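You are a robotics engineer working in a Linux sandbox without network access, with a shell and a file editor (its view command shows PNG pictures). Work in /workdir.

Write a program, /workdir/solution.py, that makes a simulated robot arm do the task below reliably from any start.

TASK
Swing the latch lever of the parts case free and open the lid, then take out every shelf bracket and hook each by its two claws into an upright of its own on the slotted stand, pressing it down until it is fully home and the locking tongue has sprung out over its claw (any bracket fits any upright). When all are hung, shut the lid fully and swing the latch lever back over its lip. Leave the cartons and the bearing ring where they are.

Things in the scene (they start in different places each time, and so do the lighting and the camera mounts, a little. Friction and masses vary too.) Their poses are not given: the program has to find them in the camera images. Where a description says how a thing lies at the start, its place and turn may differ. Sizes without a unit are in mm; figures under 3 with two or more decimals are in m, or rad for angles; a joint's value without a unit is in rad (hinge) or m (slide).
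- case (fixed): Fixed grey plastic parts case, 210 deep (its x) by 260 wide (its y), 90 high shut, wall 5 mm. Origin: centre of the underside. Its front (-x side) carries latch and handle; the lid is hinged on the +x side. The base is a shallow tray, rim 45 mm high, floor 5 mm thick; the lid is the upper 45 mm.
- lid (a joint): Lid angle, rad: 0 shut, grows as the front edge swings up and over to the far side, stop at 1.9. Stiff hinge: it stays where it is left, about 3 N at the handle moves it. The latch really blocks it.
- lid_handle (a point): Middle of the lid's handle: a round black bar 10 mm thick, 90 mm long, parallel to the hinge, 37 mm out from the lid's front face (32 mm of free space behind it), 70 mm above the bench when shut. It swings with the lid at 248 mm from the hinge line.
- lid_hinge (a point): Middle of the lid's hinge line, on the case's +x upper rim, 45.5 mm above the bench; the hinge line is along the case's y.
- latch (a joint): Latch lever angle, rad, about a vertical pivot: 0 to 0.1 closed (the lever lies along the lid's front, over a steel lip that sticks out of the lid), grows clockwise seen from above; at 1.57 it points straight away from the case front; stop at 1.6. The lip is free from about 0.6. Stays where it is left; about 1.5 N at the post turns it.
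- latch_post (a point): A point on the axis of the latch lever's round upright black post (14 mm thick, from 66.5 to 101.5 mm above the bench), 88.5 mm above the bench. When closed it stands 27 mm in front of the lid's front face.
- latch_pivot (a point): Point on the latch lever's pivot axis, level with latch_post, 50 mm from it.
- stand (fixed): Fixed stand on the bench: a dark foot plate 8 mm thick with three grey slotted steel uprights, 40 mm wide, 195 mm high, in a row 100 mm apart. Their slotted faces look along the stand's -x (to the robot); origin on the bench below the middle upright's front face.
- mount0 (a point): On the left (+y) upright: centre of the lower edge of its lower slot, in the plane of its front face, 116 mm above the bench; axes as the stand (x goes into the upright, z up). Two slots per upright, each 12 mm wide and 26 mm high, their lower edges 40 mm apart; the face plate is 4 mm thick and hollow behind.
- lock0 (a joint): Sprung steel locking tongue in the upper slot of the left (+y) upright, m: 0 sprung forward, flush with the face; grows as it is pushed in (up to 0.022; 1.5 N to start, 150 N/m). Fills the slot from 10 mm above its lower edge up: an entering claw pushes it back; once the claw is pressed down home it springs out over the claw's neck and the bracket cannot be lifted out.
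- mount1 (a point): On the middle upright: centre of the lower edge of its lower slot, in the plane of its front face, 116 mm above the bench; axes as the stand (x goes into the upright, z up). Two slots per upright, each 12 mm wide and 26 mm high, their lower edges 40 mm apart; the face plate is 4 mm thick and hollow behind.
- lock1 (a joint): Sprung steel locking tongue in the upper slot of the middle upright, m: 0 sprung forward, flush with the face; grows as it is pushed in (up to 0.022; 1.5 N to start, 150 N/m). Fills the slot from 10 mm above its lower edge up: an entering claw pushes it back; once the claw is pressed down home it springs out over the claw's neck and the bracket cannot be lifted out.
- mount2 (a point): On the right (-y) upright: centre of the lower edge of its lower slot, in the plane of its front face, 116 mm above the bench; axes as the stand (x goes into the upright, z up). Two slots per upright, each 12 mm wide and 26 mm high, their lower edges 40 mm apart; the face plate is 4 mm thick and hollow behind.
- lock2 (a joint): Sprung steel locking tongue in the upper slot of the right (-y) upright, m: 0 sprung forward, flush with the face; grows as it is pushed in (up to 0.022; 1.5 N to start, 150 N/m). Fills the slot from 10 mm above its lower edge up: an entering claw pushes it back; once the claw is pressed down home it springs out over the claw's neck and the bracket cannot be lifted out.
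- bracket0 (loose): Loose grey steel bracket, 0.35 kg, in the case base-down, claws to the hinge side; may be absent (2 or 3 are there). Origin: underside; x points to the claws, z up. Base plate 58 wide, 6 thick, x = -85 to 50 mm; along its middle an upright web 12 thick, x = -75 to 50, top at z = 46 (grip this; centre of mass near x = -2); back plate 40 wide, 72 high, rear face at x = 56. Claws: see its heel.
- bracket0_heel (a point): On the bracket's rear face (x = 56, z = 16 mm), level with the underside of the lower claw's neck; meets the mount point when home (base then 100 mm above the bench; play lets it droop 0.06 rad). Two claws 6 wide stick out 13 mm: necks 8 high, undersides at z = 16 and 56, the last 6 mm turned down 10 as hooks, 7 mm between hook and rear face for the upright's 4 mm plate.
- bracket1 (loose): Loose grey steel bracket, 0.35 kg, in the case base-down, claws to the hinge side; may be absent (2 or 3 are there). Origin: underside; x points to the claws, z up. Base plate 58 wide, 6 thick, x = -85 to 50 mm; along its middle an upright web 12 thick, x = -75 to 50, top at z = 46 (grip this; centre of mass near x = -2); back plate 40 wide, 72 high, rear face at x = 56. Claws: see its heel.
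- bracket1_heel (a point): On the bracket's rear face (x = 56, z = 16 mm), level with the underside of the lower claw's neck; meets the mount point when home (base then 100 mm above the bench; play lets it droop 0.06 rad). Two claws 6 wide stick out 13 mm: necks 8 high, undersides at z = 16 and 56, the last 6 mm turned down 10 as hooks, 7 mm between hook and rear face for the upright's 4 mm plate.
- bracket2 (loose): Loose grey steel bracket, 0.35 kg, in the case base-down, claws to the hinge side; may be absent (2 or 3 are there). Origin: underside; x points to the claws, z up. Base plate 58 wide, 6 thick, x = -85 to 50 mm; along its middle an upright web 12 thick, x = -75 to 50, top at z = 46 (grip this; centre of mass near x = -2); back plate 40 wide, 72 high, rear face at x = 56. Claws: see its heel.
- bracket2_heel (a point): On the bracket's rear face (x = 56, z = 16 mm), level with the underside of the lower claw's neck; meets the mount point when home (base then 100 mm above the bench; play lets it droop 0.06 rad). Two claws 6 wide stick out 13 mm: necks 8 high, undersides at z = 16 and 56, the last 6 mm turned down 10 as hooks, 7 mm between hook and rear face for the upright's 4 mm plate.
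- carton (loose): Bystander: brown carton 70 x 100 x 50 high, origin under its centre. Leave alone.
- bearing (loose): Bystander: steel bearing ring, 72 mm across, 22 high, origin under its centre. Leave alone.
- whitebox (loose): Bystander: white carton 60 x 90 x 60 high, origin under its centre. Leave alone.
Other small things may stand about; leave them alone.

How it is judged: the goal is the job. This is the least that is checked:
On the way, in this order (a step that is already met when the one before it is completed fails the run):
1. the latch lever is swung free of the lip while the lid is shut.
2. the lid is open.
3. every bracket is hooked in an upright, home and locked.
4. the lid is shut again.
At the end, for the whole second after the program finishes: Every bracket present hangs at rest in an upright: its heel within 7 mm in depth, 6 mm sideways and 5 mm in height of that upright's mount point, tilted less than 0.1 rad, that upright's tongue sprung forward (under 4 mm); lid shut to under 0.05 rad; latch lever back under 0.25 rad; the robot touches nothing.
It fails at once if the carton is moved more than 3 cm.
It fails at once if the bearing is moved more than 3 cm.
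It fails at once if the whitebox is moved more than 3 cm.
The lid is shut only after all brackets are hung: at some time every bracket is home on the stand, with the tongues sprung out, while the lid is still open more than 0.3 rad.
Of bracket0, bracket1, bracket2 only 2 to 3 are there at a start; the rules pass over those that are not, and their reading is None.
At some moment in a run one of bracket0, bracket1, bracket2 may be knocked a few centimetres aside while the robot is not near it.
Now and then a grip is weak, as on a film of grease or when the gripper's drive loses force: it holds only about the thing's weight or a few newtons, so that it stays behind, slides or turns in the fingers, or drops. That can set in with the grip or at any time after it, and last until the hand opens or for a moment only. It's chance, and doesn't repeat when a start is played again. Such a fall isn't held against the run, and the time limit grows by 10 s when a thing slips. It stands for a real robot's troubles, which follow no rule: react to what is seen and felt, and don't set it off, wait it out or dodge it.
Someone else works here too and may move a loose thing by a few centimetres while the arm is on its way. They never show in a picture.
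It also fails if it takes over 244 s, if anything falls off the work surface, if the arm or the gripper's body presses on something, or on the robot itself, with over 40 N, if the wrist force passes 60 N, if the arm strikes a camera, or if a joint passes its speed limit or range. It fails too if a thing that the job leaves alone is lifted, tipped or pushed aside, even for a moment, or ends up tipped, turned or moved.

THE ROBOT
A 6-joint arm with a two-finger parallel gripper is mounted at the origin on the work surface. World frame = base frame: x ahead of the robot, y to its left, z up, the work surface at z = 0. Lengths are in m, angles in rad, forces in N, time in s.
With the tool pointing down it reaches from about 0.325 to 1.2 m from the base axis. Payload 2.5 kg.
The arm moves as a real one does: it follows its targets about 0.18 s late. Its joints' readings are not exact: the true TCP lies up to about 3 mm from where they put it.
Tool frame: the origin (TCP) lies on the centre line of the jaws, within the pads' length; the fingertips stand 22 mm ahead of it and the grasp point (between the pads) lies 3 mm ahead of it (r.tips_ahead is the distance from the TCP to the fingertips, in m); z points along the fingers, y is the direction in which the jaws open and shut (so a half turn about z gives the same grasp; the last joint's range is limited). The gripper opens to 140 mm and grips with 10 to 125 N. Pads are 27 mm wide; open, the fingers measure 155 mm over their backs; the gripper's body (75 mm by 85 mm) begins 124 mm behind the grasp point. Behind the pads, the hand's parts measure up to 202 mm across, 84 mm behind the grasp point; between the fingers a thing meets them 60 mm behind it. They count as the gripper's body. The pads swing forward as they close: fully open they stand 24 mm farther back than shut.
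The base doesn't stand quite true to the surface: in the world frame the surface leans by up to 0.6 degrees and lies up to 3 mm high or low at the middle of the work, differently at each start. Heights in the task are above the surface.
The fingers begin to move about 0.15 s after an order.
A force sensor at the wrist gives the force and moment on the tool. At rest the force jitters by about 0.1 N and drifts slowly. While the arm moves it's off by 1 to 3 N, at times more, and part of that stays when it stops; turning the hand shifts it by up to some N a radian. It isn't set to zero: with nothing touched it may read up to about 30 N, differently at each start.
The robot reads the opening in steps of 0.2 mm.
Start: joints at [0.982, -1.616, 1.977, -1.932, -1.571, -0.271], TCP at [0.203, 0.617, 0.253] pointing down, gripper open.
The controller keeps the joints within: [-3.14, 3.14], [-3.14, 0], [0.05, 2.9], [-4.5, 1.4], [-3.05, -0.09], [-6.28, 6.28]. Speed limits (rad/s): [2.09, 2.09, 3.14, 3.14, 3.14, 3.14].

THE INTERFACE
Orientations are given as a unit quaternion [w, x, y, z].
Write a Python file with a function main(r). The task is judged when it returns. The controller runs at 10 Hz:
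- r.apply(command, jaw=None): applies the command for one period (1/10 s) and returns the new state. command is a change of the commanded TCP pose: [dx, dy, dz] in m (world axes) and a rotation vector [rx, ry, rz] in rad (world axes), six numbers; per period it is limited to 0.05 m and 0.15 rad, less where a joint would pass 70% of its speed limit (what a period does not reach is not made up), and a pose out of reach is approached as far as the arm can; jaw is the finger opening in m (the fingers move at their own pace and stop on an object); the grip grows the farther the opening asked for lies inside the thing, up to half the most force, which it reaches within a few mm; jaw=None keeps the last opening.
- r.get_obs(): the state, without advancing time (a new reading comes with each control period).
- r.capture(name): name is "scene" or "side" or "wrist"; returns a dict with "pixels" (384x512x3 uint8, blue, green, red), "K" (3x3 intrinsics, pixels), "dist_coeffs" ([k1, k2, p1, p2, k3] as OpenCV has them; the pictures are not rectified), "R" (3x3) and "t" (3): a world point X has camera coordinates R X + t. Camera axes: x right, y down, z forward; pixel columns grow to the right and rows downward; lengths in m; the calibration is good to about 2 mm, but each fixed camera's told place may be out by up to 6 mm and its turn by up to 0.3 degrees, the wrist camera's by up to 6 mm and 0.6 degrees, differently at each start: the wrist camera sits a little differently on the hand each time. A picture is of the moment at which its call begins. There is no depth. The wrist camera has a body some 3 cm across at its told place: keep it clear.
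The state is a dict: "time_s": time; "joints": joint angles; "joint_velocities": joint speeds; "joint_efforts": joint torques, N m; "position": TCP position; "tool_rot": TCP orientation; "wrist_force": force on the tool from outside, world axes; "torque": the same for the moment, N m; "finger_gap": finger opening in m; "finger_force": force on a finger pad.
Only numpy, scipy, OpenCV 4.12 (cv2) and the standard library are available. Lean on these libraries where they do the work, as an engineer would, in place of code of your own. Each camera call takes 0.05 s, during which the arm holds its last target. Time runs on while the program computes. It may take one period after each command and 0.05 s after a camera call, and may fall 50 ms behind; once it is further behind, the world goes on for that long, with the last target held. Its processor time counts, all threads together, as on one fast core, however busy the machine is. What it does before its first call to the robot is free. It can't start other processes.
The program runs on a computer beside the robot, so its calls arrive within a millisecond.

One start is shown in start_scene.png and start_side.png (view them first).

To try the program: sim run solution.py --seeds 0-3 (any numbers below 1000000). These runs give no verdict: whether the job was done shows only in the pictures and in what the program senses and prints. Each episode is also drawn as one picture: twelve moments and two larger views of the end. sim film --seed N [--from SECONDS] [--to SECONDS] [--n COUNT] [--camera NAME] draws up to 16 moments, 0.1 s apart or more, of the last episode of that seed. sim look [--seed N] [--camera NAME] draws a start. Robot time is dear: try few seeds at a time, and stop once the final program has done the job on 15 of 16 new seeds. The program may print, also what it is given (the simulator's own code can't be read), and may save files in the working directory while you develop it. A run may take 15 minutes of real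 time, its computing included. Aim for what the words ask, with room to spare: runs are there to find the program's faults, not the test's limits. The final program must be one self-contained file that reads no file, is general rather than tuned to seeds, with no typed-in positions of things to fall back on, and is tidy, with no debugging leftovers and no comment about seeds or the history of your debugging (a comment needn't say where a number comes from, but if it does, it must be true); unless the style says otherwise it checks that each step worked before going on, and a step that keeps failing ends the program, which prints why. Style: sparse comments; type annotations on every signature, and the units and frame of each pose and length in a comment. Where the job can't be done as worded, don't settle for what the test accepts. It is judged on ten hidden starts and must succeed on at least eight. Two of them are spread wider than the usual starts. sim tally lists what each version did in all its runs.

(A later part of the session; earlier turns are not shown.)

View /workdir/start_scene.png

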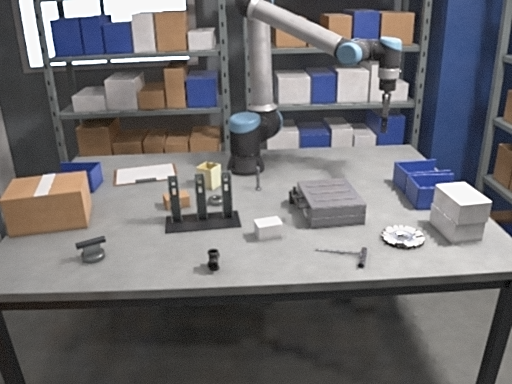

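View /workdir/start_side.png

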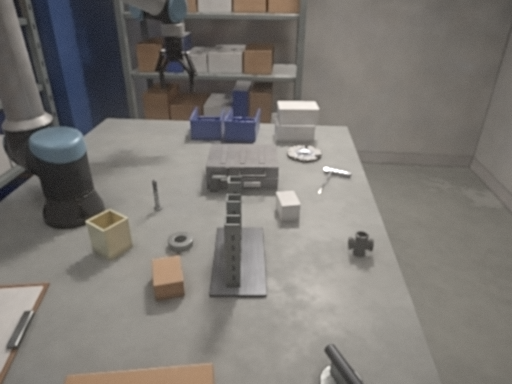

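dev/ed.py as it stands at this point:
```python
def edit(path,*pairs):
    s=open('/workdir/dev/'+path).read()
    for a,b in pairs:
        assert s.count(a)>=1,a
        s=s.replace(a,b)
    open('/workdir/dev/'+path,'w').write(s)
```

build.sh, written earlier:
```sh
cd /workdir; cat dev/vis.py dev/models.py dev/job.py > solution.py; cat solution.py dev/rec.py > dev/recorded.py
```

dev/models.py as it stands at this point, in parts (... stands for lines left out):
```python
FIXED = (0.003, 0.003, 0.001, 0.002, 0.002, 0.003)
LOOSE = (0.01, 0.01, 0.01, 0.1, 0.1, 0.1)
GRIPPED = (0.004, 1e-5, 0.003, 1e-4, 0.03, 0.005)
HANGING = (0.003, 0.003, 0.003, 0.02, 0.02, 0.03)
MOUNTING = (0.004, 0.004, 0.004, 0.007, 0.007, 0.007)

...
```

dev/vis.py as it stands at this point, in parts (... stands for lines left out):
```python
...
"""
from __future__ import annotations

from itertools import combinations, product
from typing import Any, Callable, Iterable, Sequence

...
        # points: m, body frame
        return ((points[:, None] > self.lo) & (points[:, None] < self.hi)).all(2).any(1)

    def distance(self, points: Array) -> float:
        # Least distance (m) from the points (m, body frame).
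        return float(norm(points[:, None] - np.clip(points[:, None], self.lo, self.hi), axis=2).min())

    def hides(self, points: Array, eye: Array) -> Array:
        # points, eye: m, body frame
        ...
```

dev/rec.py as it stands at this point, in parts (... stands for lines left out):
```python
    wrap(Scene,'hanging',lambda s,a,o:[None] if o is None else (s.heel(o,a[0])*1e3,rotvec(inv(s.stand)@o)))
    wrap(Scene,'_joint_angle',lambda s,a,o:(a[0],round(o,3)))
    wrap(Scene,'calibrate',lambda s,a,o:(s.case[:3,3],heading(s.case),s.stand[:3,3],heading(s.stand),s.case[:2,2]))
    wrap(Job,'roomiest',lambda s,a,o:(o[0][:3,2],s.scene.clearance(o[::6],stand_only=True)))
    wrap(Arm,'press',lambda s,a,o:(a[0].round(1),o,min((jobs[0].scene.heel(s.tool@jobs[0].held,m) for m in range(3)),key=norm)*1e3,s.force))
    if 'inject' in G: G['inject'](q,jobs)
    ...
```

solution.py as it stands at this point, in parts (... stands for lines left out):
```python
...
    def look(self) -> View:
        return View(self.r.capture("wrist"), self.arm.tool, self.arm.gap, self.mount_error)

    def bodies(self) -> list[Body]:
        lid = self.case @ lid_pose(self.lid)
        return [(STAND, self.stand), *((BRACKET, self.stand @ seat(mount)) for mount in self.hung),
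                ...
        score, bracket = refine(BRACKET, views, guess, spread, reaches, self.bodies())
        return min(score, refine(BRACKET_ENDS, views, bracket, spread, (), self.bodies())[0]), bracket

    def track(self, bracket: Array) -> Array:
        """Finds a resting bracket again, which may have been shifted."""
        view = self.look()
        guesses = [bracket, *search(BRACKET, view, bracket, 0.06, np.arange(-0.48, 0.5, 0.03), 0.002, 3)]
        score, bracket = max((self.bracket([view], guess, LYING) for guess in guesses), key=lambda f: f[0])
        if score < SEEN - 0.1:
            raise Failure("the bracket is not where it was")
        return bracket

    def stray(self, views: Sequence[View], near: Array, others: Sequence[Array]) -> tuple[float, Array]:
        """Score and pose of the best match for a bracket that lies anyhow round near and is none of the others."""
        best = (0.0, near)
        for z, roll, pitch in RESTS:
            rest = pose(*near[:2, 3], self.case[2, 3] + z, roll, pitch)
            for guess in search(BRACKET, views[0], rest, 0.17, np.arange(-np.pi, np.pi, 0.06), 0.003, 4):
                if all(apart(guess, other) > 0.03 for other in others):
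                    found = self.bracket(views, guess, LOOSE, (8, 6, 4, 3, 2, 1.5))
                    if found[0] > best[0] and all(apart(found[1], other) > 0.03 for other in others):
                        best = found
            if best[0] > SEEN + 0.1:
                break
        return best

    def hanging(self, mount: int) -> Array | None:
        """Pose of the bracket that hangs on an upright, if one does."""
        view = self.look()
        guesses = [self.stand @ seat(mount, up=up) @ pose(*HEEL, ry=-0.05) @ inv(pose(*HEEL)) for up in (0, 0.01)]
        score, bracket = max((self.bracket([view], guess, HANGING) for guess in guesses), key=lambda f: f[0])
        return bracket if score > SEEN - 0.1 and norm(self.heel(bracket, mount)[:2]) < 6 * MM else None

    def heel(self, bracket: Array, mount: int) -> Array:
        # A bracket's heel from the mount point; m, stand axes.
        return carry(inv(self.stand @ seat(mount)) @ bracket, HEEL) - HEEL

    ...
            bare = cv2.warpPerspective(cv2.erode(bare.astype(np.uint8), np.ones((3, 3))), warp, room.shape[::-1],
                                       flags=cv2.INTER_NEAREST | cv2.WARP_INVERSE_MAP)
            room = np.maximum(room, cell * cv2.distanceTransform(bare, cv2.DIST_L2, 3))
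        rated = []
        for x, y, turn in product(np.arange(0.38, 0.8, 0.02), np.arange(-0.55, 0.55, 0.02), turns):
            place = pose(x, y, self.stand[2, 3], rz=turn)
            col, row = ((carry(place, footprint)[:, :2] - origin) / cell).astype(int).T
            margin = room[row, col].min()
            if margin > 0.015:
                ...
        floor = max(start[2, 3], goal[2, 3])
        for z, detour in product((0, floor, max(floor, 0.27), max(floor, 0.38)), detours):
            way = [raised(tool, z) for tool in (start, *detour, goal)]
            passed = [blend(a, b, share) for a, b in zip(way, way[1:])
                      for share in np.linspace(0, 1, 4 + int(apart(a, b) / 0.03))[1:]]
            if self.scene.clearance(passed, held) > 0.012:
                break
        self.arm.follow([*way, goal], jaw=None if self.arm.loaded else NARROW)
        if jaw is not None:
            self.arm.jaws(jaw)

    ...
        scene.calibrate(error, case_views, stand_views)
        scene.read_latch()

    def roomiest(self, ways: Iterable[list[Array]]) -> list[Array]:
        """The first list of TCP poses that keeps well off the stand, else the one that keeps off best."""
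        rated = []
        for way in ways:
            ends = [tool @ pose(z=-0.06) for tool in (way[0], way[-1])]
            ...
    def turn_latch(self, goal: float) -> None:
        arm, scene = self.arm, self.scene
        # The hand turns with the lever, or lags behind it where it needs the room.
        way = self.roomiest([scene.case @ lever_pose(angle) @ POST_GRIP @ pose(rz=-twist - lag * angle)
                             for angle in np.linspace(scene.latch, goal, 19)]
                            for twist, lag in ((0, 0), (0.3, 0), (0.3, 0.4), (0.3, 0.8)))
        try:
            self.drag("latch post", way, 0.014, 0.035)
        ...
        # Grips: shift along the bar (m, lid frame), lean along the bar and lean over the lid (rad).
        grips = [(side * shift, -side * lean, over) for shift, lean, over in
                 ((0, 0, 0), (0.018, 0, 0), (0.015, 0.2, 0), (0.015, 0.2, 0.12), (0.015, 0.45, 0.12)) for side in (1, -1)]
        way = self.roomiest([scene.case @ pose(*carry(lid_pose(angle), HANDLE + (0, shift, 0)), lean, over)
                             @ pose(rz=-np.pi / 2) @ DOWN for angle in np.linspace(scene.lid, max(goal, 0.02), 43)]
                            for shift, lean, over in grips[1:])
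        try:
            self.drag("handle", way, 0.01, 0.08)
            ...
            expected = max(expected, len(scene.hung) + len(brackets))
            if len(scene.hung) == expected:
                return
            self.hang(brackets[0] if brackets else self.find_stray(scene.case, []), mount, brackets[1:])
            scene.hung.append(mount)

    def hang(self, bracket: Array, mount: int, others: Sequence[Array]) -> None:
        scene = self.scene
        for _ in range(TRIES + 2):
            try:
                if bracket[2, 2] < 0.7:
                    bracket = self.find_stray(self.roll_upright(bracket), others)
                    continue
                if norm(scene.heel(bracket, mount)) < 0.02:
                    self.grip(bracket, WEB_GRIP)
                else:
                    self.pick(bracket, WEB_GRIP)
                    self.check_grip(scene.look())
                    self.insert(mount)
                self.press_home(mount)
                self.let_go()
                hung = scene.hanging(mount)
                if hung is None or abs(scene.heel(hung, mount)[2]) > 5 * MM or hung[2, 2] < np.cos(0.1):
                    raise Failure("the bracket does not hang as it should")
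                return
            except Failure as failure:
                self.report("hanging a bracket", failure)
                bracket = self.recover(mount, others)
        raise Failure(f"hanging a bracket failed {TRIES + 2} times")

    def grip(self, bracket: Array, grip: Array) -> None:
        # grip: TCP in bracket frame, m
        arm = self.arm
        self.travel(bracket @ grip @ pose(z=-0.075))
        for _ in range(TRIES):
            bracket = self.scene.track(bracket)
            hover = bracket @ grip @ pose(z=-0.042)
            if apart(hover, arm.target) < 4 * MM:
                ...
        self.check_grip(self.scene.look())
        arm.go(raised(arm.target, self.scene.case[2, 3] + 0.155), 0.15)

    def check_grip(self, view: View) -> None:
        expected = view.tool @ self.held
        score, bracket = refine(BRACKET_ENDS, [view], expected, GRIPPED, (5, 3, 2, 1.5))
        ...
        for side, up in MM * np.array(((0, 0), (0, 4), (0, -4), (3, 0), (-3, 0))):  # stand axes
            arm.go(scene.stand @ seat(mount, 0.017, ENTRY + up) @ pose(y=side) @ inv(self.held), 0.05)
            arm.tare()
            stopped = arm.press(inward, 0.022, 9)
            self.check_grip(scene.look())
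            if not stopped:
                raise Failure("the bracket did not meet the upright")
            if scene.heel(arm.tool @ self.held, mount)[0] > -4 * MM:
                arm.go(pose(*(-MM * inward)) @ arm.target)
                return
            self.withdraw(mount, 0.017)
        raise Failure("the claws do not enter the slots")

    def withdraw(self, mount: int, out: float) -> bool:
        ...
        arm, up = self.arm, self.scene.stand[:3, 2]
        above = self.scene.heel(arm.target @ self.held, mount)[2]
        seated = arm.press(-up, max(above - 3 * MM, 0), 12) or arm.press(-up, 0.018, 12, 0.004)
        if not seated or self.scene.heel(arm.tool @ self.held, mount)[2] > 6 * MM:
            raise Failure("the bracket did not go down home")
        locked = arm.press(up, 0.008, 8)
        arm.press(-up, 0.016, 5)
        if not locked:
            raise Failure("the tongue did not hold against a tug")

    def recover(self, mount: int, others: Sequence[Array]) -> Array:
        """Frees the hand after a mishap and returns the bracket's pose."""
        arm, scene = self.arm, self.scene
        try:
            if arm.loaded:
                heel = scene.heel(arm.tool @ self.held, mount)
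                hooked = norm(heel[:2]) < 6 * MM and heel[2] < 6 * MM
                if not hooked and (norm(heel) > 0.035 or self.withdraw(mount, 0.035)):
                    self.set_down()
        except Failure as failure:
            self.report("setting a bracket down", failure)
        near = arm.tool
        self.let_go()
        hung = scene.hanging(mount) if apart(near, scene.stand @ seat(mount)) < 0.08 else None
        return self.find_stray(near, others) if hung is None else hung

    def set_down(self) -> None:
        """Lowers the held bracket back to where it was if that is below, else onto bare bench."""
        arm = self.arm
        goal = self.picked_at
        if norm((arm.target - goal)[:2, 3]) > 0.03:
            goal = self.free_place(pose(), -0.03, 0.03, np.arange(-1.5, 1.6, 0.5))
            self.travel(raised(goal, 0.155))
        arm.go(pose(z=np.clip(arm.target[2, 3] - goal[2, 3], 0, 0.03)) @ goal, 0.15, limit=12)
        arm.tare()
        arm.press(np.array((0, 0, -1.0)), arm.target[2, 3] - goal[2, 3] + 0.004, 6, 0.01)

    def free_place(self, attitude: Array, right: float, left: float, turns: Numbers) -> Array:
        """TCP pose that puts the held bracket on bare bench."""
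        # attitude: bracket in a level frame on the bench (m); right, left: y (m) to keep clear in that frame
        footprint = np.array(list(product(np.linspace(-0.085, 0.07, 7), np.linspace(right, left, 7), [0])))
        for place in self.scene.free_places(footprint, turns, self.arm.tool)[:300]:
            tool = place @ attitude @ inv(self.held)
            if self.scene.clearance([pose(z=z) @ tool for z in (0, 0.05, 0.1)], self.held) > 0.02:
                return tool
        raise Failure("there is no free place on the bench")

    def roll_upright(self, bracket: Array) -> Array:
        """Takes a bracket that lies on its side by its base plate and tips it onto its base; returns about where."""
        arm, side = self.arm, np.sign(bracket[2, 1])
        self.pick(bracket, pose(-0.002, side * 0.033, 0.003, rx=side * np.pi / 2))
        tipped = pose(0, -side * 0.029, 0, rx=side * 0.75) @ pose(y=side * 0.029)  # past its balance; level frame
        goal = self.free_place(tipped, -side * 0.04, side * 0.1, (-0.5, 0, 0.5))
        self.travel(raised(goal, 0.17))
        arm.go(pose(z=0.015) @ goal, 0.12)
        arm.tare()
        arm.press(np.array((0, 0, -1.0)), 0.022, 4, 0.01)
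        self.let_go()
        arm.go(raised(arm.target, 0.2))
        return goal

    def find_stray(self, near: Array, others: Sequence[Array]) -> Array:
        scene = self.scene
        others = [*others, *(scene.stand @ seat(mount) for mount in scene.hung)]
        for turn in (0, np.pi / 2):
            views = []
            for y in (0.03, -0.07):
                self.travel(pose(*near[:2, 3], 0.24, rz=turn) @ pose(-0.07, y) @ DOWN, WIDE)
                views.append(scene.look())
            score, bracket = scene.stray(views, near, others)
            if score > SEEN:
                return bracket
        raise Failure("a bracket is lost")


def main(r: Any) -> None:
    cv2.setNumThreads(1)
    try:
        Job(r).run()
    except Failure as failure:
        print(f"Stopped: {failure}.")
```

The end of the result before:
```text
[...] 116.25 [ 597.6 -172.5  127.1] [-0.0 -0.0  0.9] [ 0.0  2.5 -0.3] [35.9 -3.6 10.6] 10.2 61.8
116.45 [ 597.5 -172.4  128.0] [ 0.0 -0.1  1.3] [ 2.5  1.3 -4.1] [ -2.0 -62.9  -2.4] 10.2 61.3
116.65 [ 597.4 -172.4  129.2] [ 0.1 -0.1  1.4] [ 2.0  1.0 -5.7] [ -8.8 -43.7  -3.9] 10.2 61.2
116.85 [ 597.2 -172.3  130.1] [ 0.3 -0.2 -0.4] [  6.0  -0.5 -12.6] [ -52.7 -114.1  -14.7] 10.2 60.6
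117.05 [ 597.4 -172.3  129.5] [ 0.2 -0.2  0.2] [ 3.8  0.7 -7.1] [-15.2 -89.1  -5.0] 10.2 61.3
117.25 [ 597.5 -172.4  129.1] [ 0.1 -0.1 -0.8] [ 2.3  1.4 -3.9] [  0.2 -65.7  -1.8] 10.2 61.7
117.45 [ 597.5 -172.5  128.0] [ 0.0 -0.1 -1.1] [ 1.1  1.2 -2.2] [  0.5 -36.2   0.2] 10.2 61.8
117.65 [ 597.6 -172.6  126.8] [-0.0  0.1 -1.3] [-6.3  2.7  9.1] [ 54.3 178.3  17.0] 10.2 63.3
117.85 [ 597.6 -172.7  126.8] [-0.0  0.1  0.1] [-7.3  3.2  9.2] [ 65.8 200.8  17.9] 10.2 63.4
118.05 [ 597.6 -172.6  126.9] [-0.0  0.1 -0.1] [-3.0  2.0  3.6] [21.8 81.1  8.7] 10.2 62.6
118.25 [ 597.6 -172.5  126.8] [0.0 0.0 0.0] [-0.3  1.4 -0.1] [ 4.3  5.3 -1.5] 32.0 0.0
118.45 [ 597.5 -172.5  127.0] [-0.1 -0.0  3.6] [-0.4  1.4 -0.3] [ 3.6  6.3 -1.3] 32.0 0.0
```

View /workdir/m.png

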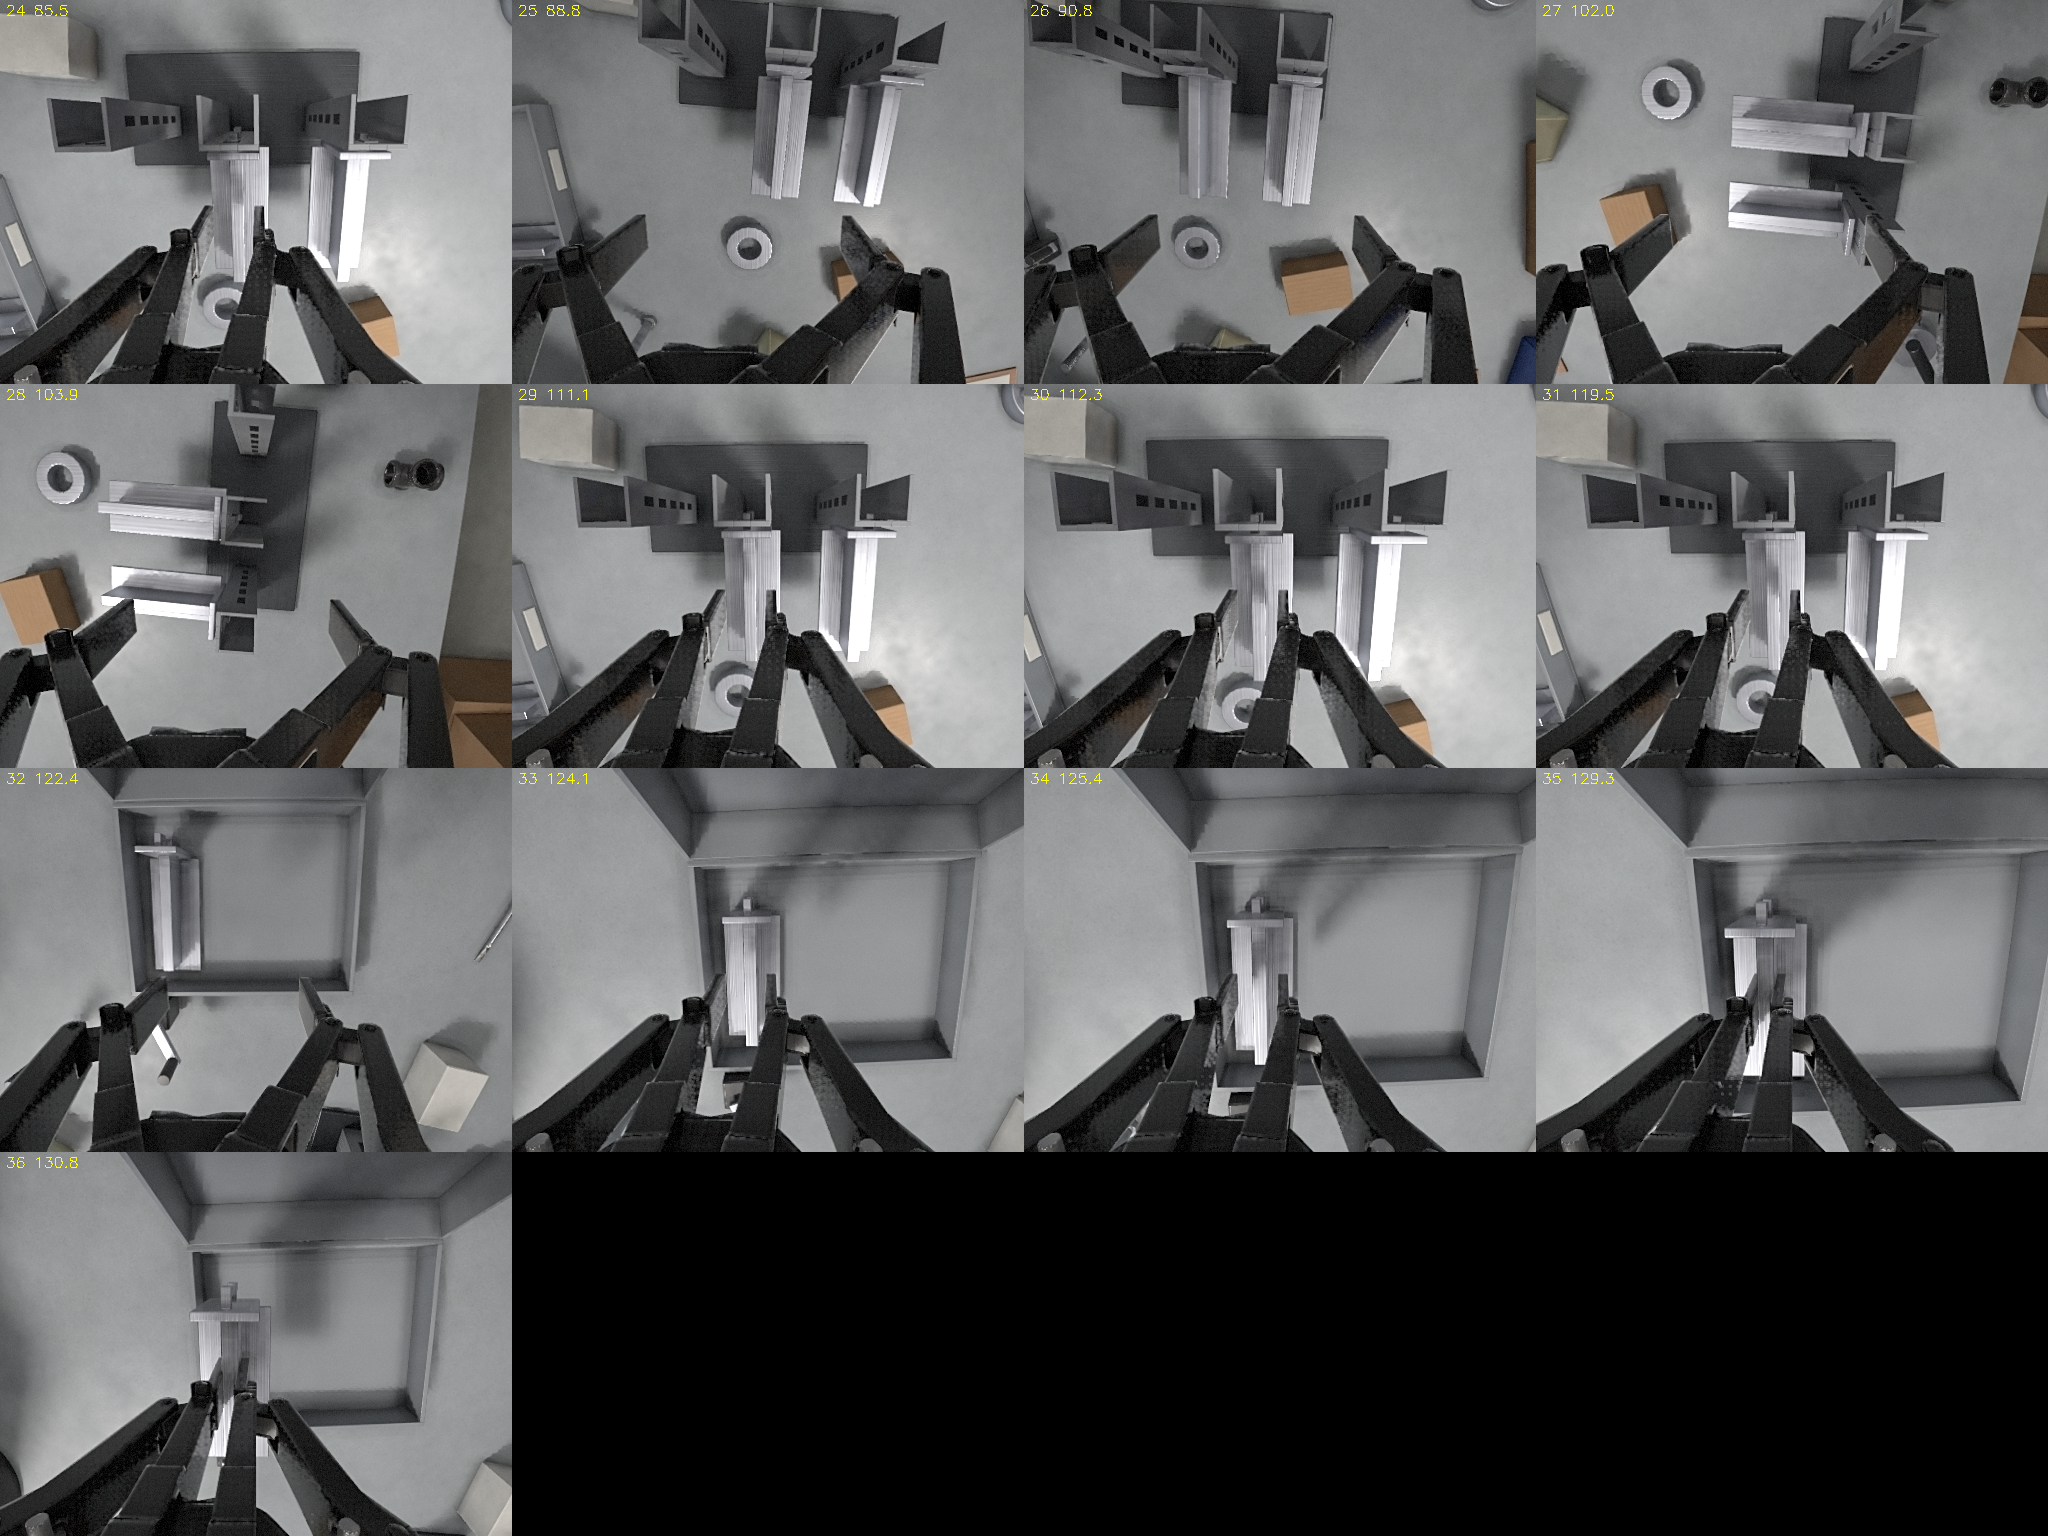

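```bash
cd /workdir/dev; python3 - <<'E'
from ed import edit
s=open('job.py').read()
def between(a,b): i=s.index(a); return s[i:s.index(b,i)]
edit('models.py',("HANGING = (0.003, 0.003, 0.003, 0.02, 0.02, 0.03)","HANGING = (0.003, 0.003, 2e-4, 0.01, 0.02, 0.03)"),
("SEEN =","CARRY = 0.168  # TCP's height above the bench with a bracket, m\nSEEN ="),
("def seat(","""def drooped(mount: int) -> Array:
    # Bracket in stand frame (m) as it hangs on an upright by its own weight.
    return seat(mount) @ pose(*HEEL, ry=-0.05) @ inv(pose(*HEEL))


def seat("""))
edit('job.py',
(between("    def bodies(","    def spot("),'''    def rack(self) -> list[Body]:
        return [(STAND, self.stand), *((BRACKET, self.stand @ drooped(mount)) for mount in self.hung)]

    def tall_bodies(self) -> list[Body]:
        lid = self.case @ lid_pose(self.lid)
        return [*self.rack(), (LID, lid), (HANDLE_BLOCK, lid), (LEVER, self.case @ lever_pose(self.latch))]

    def bodies(self) -> list[Body]:
        return [*self.tall_bodies(), (TRAY, self.case)]

    def clearance(self, way: Sequence[Array], bodies: Sequence[Body], held: Array | None = None) -> float:
        # Least room (m) round the hand on its way through the TCP poses; held: bracket in tool frame (m).
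        tools = [blend(a, b, share) for a, b in zip(way, way[1:])
                 for share in np.linspace(0, 1, 2 + int(apart(a, b) / 0.025 + norm(rotvec(b @ inv(a))) / 0.3))[1:]]
        cloud = self.hand if held is None else np.r_[self.hand, carry(held, BRACKET_CLOUD)]
        points = np.concatenate([carry(tool, cloud) for tool in tools])
        return min(shape.distance(carry(inv(where), points), 0.05) for shape, where in bodies)

'''),
(between("    def stray(","    def heel("),'''    def stray(self, views: Sequence[View], near: Array, others: Sequence[Array]) -> tuple[float, Array]:
        """Score and pose of the best match for a bracket that lies anyhow round near and is none of the others."""
        best = (0.0, near)
        lying = (search(BRACKET, views[0], pose(*near[:2, 3], self.case[2, 3] + z, roll, pitch), 0.17,
                        np.arange(-np.pi, np.pi, 0.06), 0.003, 4) for z, roll, pitch in RESTS)
        for guesses in chain([[self.stand @ drooped(mount) for mount in range(3)]], lying):
            for guess in guesses:
                if all(apart(guess, other) > 0.03 for other in others):
                    found = self.bracket(views, guess, LOOSE, (8, 6, 4, 3, 2, 1.5))
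                    if found[0] > 0.35:
                        found = self.bracket(views, found[1], LOOSE, (6, 4, 3, 2, 1.5, 1.5))
                    if found[0] > best[0] and all(apart(found[1], other) > 0.03 for other in others):
                        best = found
            if best[0] > SEEN + 0.1:
                break
        return best

    def hanging(self, mount: int) -> Array | None:
        """Pose of the bracket that hangs on an upright, if one does."""
        score, bracket = self.bracket([self.look()], self.stand @ drooped(mount), HANGING)
        return bracket if score > SEEN - 0.15 and norm(self.heel(bracket, mount)[:2]) < 6 * MM else None

'''),
("            place = pose(x, y, self.stand[2, 3], rz=turn)\n","            place = bench @ pose(x, y, rz=turn)\n"),
("        rated = []\n        for x, y","        bench = self.stand @ pose(rz=-heading(self.stand)) @ pose(*-self.stand[:2, 3])\n        rated = []\n        for x, y"),
(between("            passed = [blend","                break\n        self.arm.follow"),"            if self.scene.clearance(way, self.scene.bodies(), held) > 0.012:\n"),
(between("    def roomiest(","    def drag("),'''    def roomiest(self, ways: Iterable[list[Array]], bodies: Sequence[Body], held: Array | None = None) -> list[Array]:
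        """The first list of TCP poses that keeps well off the bodies, else the one that keeps off best."""
        # held: bracket in tool frame, m
        rated = []
        for way in ways:
            checked = way if held is not None else [way[0] @ pose(z=-0.07), *way[::6], way[-1] @ pose(z=-0.07)]
            rated.append((self.scene.clearance(checked, bodies, held), way))
            if rated[-1][0] > (0.012 if held is None else 0.002):
                break
        room, way = max(rated, key=lambda item: item[0])
        if room < MM:
            raise Failure("there is no room for the hand")
        return way

'''),
("(0.3, 0.8)))","(0.3, 0.8))), scene.rack())"),("self.roomiest([scene.case @ lever","self.roomiest(([scene.case @ lever"),
("self.roomiest([scene.case @ pose(*carry","self.roomiest(([scene.case @ pose(*carry"),("in grips[1:])","in grips[1:]), scene.rack())"),
(between("    def hang(self","    def grip("),'''    def hang(self, bracket: Array, mount: int, others: Sequence[Array]) -> None:
        scene = self.scene
        for _ in range(TRIES + 2):
            try:
                if norm(scene.heel(bracket, mount)) < 0.02:
                    self.grip(bracket, WEB_GRIP)
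                else:
                    self.pick(bracket)
                    if not np.allclose(self.held @ WEB_GRIP, pose()):
                        bracket = self.set_down(others) if bracket[2, 2] > 0.7 else self.roll_upright(others)
                        continue
                    self.check_grip(scene.look())
                    self.insert(mount)
                self.press_home(mount)
                self.let_go()
                if scene.hanging(mount) is None and norm(scene.heel(self.find_stray(others), mount)) > 0.01:
                    raise Failure("the bracket did not stay on the upright")
                return
            except Failure as failure:
                self.report("hanging a bracket", failure)
                bracket = self.recover(mount, others)
        raise Failure(f"hanging a bracket failed {TRIES + 2} times")

'''),
("self.find_stray(scene.case, [])","self.find_stray([])"),
(between("    def pick(","    def check_grip("),'''    def pick(self, bracket: Array) -> None:
        """Lifts a bracket by the middle of its web, or by what can be reached if it has fallen awkwardly."""
        arm, scene = self.arm, self.scene
        side = np.sign(bracket[2, 1])
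        grip = WEB_GRIP if bracket[2, 2] > 0.7 else pose(-0.002, side * 0.033, 0.003, rx=side * np.pi / 2)
        [tool] = self.roomiest(([bracket @ pose(shift) @ grip @ pose(ry=lean) @ pose(rz=flip)]
                                for shift, lean, flip in product((0, -0.03, -0.06), (0, 0.3, -0.3, 0.6), (0, np.pi))),
                               scene.tall_bodies())
        self.grip(bracket, inv(bracket) @ tool)
        arm.go(pose(z=0.01) @ arm.target, 0.03, limit=25)
        if arm.rest(1)[2] > -1.5:
            raise Failure("the bracket's weight did not come up with the hand")
        sidesteps = chain([pose()], (pose(size * np.cos(angle), size * np.sin(angle))
                                     for size in (0.02, 0.04, 0.07) for angle in np.arange(8) * np.pi / 4))
        arm.follow(self.roomiest(([arm.target, step @ arm.target, raised(step @ arm.target, scene.case[2, 3] + CARRY)]
                                  for step in sidesteps), scene.rack(), self.held), 0.15)

'''),
("""            stopped = arm.press(inward, 0.022, 9)
            self.check_grip(scene.look())
            if not stopped:
                raise Failure("the bracket did not meet the upright")
""","""            if not arm.press(inward, 0.0215, 9):
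                raise Failure("the bracket did not come up against the upright")
"""),
("            self.withdraw(mount, 0.017)\n","            self.withdraw(mount, 0.022)\n            self.check_grip(scene.look())\n"),
("mount)[2] > 6 * MM:\n            raise","mount)[2] > 4 * MM:\n            raise"),("arm.press(up, 0.008, 8)","arm.press(up, 0.007, 8)"),
(between("    def recover(","def main("),'''    def recover(self, mount: int, others: Sequence[Array]) -> Array:
        """Frees the hand after a mishap and returns the bracket's pose."""
        arm, scene = self.arm, self.scene
        try:
            if arm.loaded:
                heel = scene.heel(arm.tool @ self.held, mount)
                hooked = norm(heel[:2]) < 6 * MM and heel[2] < 6 * MM
                if not hooked and (norm(heel) > 0.035 or self.withdraw(mount, 0.035)):
                    below = norm((arm.target - self.picked_at)[:2, 3]) < 0.015
                    return self.set_down(others, self.picked_at if below else None)
        except Failure as failure:
            self.report("setting a bracket down", failure)
        self.let_go()
        hung = scene.hanging(mount) if apart(arm.tool, scene.stand @ seat(mount)) < 0.12 else None
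        return self.find_stray(others) if hung is None else hung

    def set_down(self, others: Sequence[Array], goal: Array | None = None) -> Array:
        """Puts the held bracket down, with the TCP at goal or else on bare bench, and returns its pose."""
        if goal is None:
            goal = self.free_place(pose(), -0.03, 0.03, np.arange(-1.5, 1.6, 0.5))
            self.travel(raised(goal, CARRY))
        self.lower(goal)
        try:
            return self.scene.track(goal @ self.held, SEEN)
        except Failure:
            return self.find_stray(others)

    def lower(self, goal: Array) -> None:
        """Lowers the TCP towards goal until the bracket touches down, and lets go."""
        arm = self.arm
        arm.go(pose(z=np.clip(arm.target[2, 3] - goal[2, 3], 0, 0.035)) @ goal, 0.12, limit=12)
        arm.tare()
        arm.press(np.array((0, 0, -1.0)), arm.target[2, 3] - goal[2, 3] + 0.004, 4)
        self.let_go()

    def free_place(self, attitude: Array, right: float, left: float, turns: Array) -> Array:
        """TCP pose that puts the held bracket on bare bench."""
        # attitude: bracket in a level frame on the bench (m); right, left: y (m) to keep clear in that frame
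        scene = self.scene
        footprint = np.array(list(product(np.linspace(-0.085, 0.07, 7), np.linspace(right, left, 7), [0])))
        for place in scene.free_places(footprint, turns + np.pi * (self.held[0, 0] < 0), self.arm.tool)[:300]:
            tool = place @ attitude @ inv(self.held)
            if scene.clearance([pose(z=0.1) @ tool, tool], scene.bodies(), self.held) > 0.025:
                return tool
        raise Failure("there is no free place on the bench")

    def roll_upright(self, others: Sequence[Array]) -> Array:
        """Tips a bracket held by the edge of its base plate onto its base, and returns its pose."""
        side = np.sign(inv(self.held)[1, 3])
        tipped = pose(0, -side * 0.029, 0, rx=side * 0.75) @ pose(y=side * 0.029)  # past its balance; level frame
        goal = self.free_place(tipped, -side * 0.05, side * 0.12, np.array((-0.5, 0, 0.5)))
        self.travel(raised(goal, CARRY))
        self.lower(goal)
        self.arm.go(raised(self.arm.target, 0.22))
        return self.find_stray(others)

    def find_stray(self, others: Sequence[Array]) -> Array:
        """Looks round the place of the hand for a bracket that is neither hung nor one of the others."""
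        scene, near = self.scene, self.arm.tool
        others = [*others, *(scene.stand @ seat(mount) for mount in scene.hung)]
        for turn in (0, np.pi / 2, -np.pi / 2):
            views = []
            for y in (0.02, -0.08):
                self.travel(pose(*near[:2, 3], 0.25, rz=turn) @ pose(-0.08, y) @ DOWN, 0.11)
                views.append(scene.look())
            score, bracket = scene.stray(views, near, others)
            if score > SEEN:
                return bracket
        raise Failure("a bracket is lost")


'''),
("def track(self, bracket: Array)","def track(self, bracket: Array, needed: float)"),("        if score < SEEN - 0.1:\n            raise Failure(\"the bracket is not","        if score < needed:\n            raise Failure(\"the bracket is not"),
("self.scene.track(bracket)","self.scene.track(bracket, SEEN - 0.12)"),
)
edit('vis.py',("import combinations","import chain, combinations"),
("""    def distance(self, points: Array) -> float:
        # Least distance (m) from the points (m, body frame).
        return float(norm(points[:, None] - np.clip(points[:, None], self.lo, self.hi), axis=2).min())
""","""    def distance(self, points: Array, most: float) -> float:
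        # Least distance (m) from the points (m, body frame), up to most (m).
        near = points[((points > self.lo.min(0) - most) & (points < self.hi.max(0) + most)).all(1), None]
        return float(norm(near - np.clip(near, self.lo, self.hi), axis=2).min(initial=most))
"""))
edit('rec.py',("s.scene.clearance(o[::6],stand_only=True)","s.scene.clearance([o[0],*o[::6]],a[1])"))
E
cat > inj1.py <<'E'

def inject(q,jobs):
    # forced drops: over the tray's rim, half way, and with the claws just touching the upright
    ap=q.apply; st=dict(n=0,left=0)
    def apply(c,jaw=None):
        j=jobs[0] if jobs else None
        if j and st['left']==0 and j.arm.loaded and len(j.scene.hung)==st['n']:
            b=j.arm.tool@j.held; cx=(inv(j.scene.case)@b)[0,3]; h=min((j.scene.heel(b,m) for m in range(3)),key=norm)
            if [cx<-0.04, norm(h)<0.03 and h[0]>-0.0125, cx<-0.2][st['n']]:
                st['n']+=1; st['left']=3; print('inject',q.o['time_s'])
        if st['left']:
            st['left']-=1; jaw=0.0145 if st['left'] else 0
        return ap(c,jaw)
    q.apply=apply
E
cd ..; sh dev/build.sh; cat dev/recorded.py dev/inj1.py > dev/drops.py; sim run dev/drops.py --seeds 2-3
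```

```text
seed 2: ran (247.47 s, 8.97 s of it while the program computed)
  peaks (forces smoothed over 0.04 s; joint_speed as a share of its limit): {'wrist_N': 27.74, 'joint_speed': 0.43}; upsets: ['bracket2 knocked at 47.8 s']
  printed:
    rec f3d6
    inject 44.4
    At 45 s, hanging a bracket: the bracket is no longer between the fingers.
    At 109 s, hanging a bracket: the bracket has slipped in the fingers.
    inject 133.7667
    At 134 s, hanging a bracket: the bracket is no longer between the fingers.
    inject 195.8583
    At 196 s, hanging a bracket: the bracket is no longer between the fingers.
    Done: 3 brackets hung and locked, lid at -0.007 rad, latch at 0.041 rad.
seed 3: stopped at 244.01 s: out of time (244.01 s, 60.02 s of it while the program computed)
  peaks (forces smoothed over 0.04 s; joint_speed as a share of its limit): {'wrist_N': 22.88, 'joint_speed': 0.47}; upsets: ['bracket2 knocked at 29.9 s']
  printed:
    rec 9d05
    inject 43.925
    At 44 s, hanging a bracket: the bracket is no longer between the fingers.
    inject 155.05
    At 156 s, hanging a bracket: the bracket is no longer between the fingers.
    At 190 s, hanging a bracket: the hand met 12 N of resistance.
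    At 206 s, hanging a bracket: the bracket is not where it was.
    At 240 s, hanging a bracket: the hand met 15 N of resistance.
seed 2 drawn, picture: /workdir/pics/film_11_2.png
seed 3 drawn, picture: /workdir/pics/film_11_3.png
2 run
```

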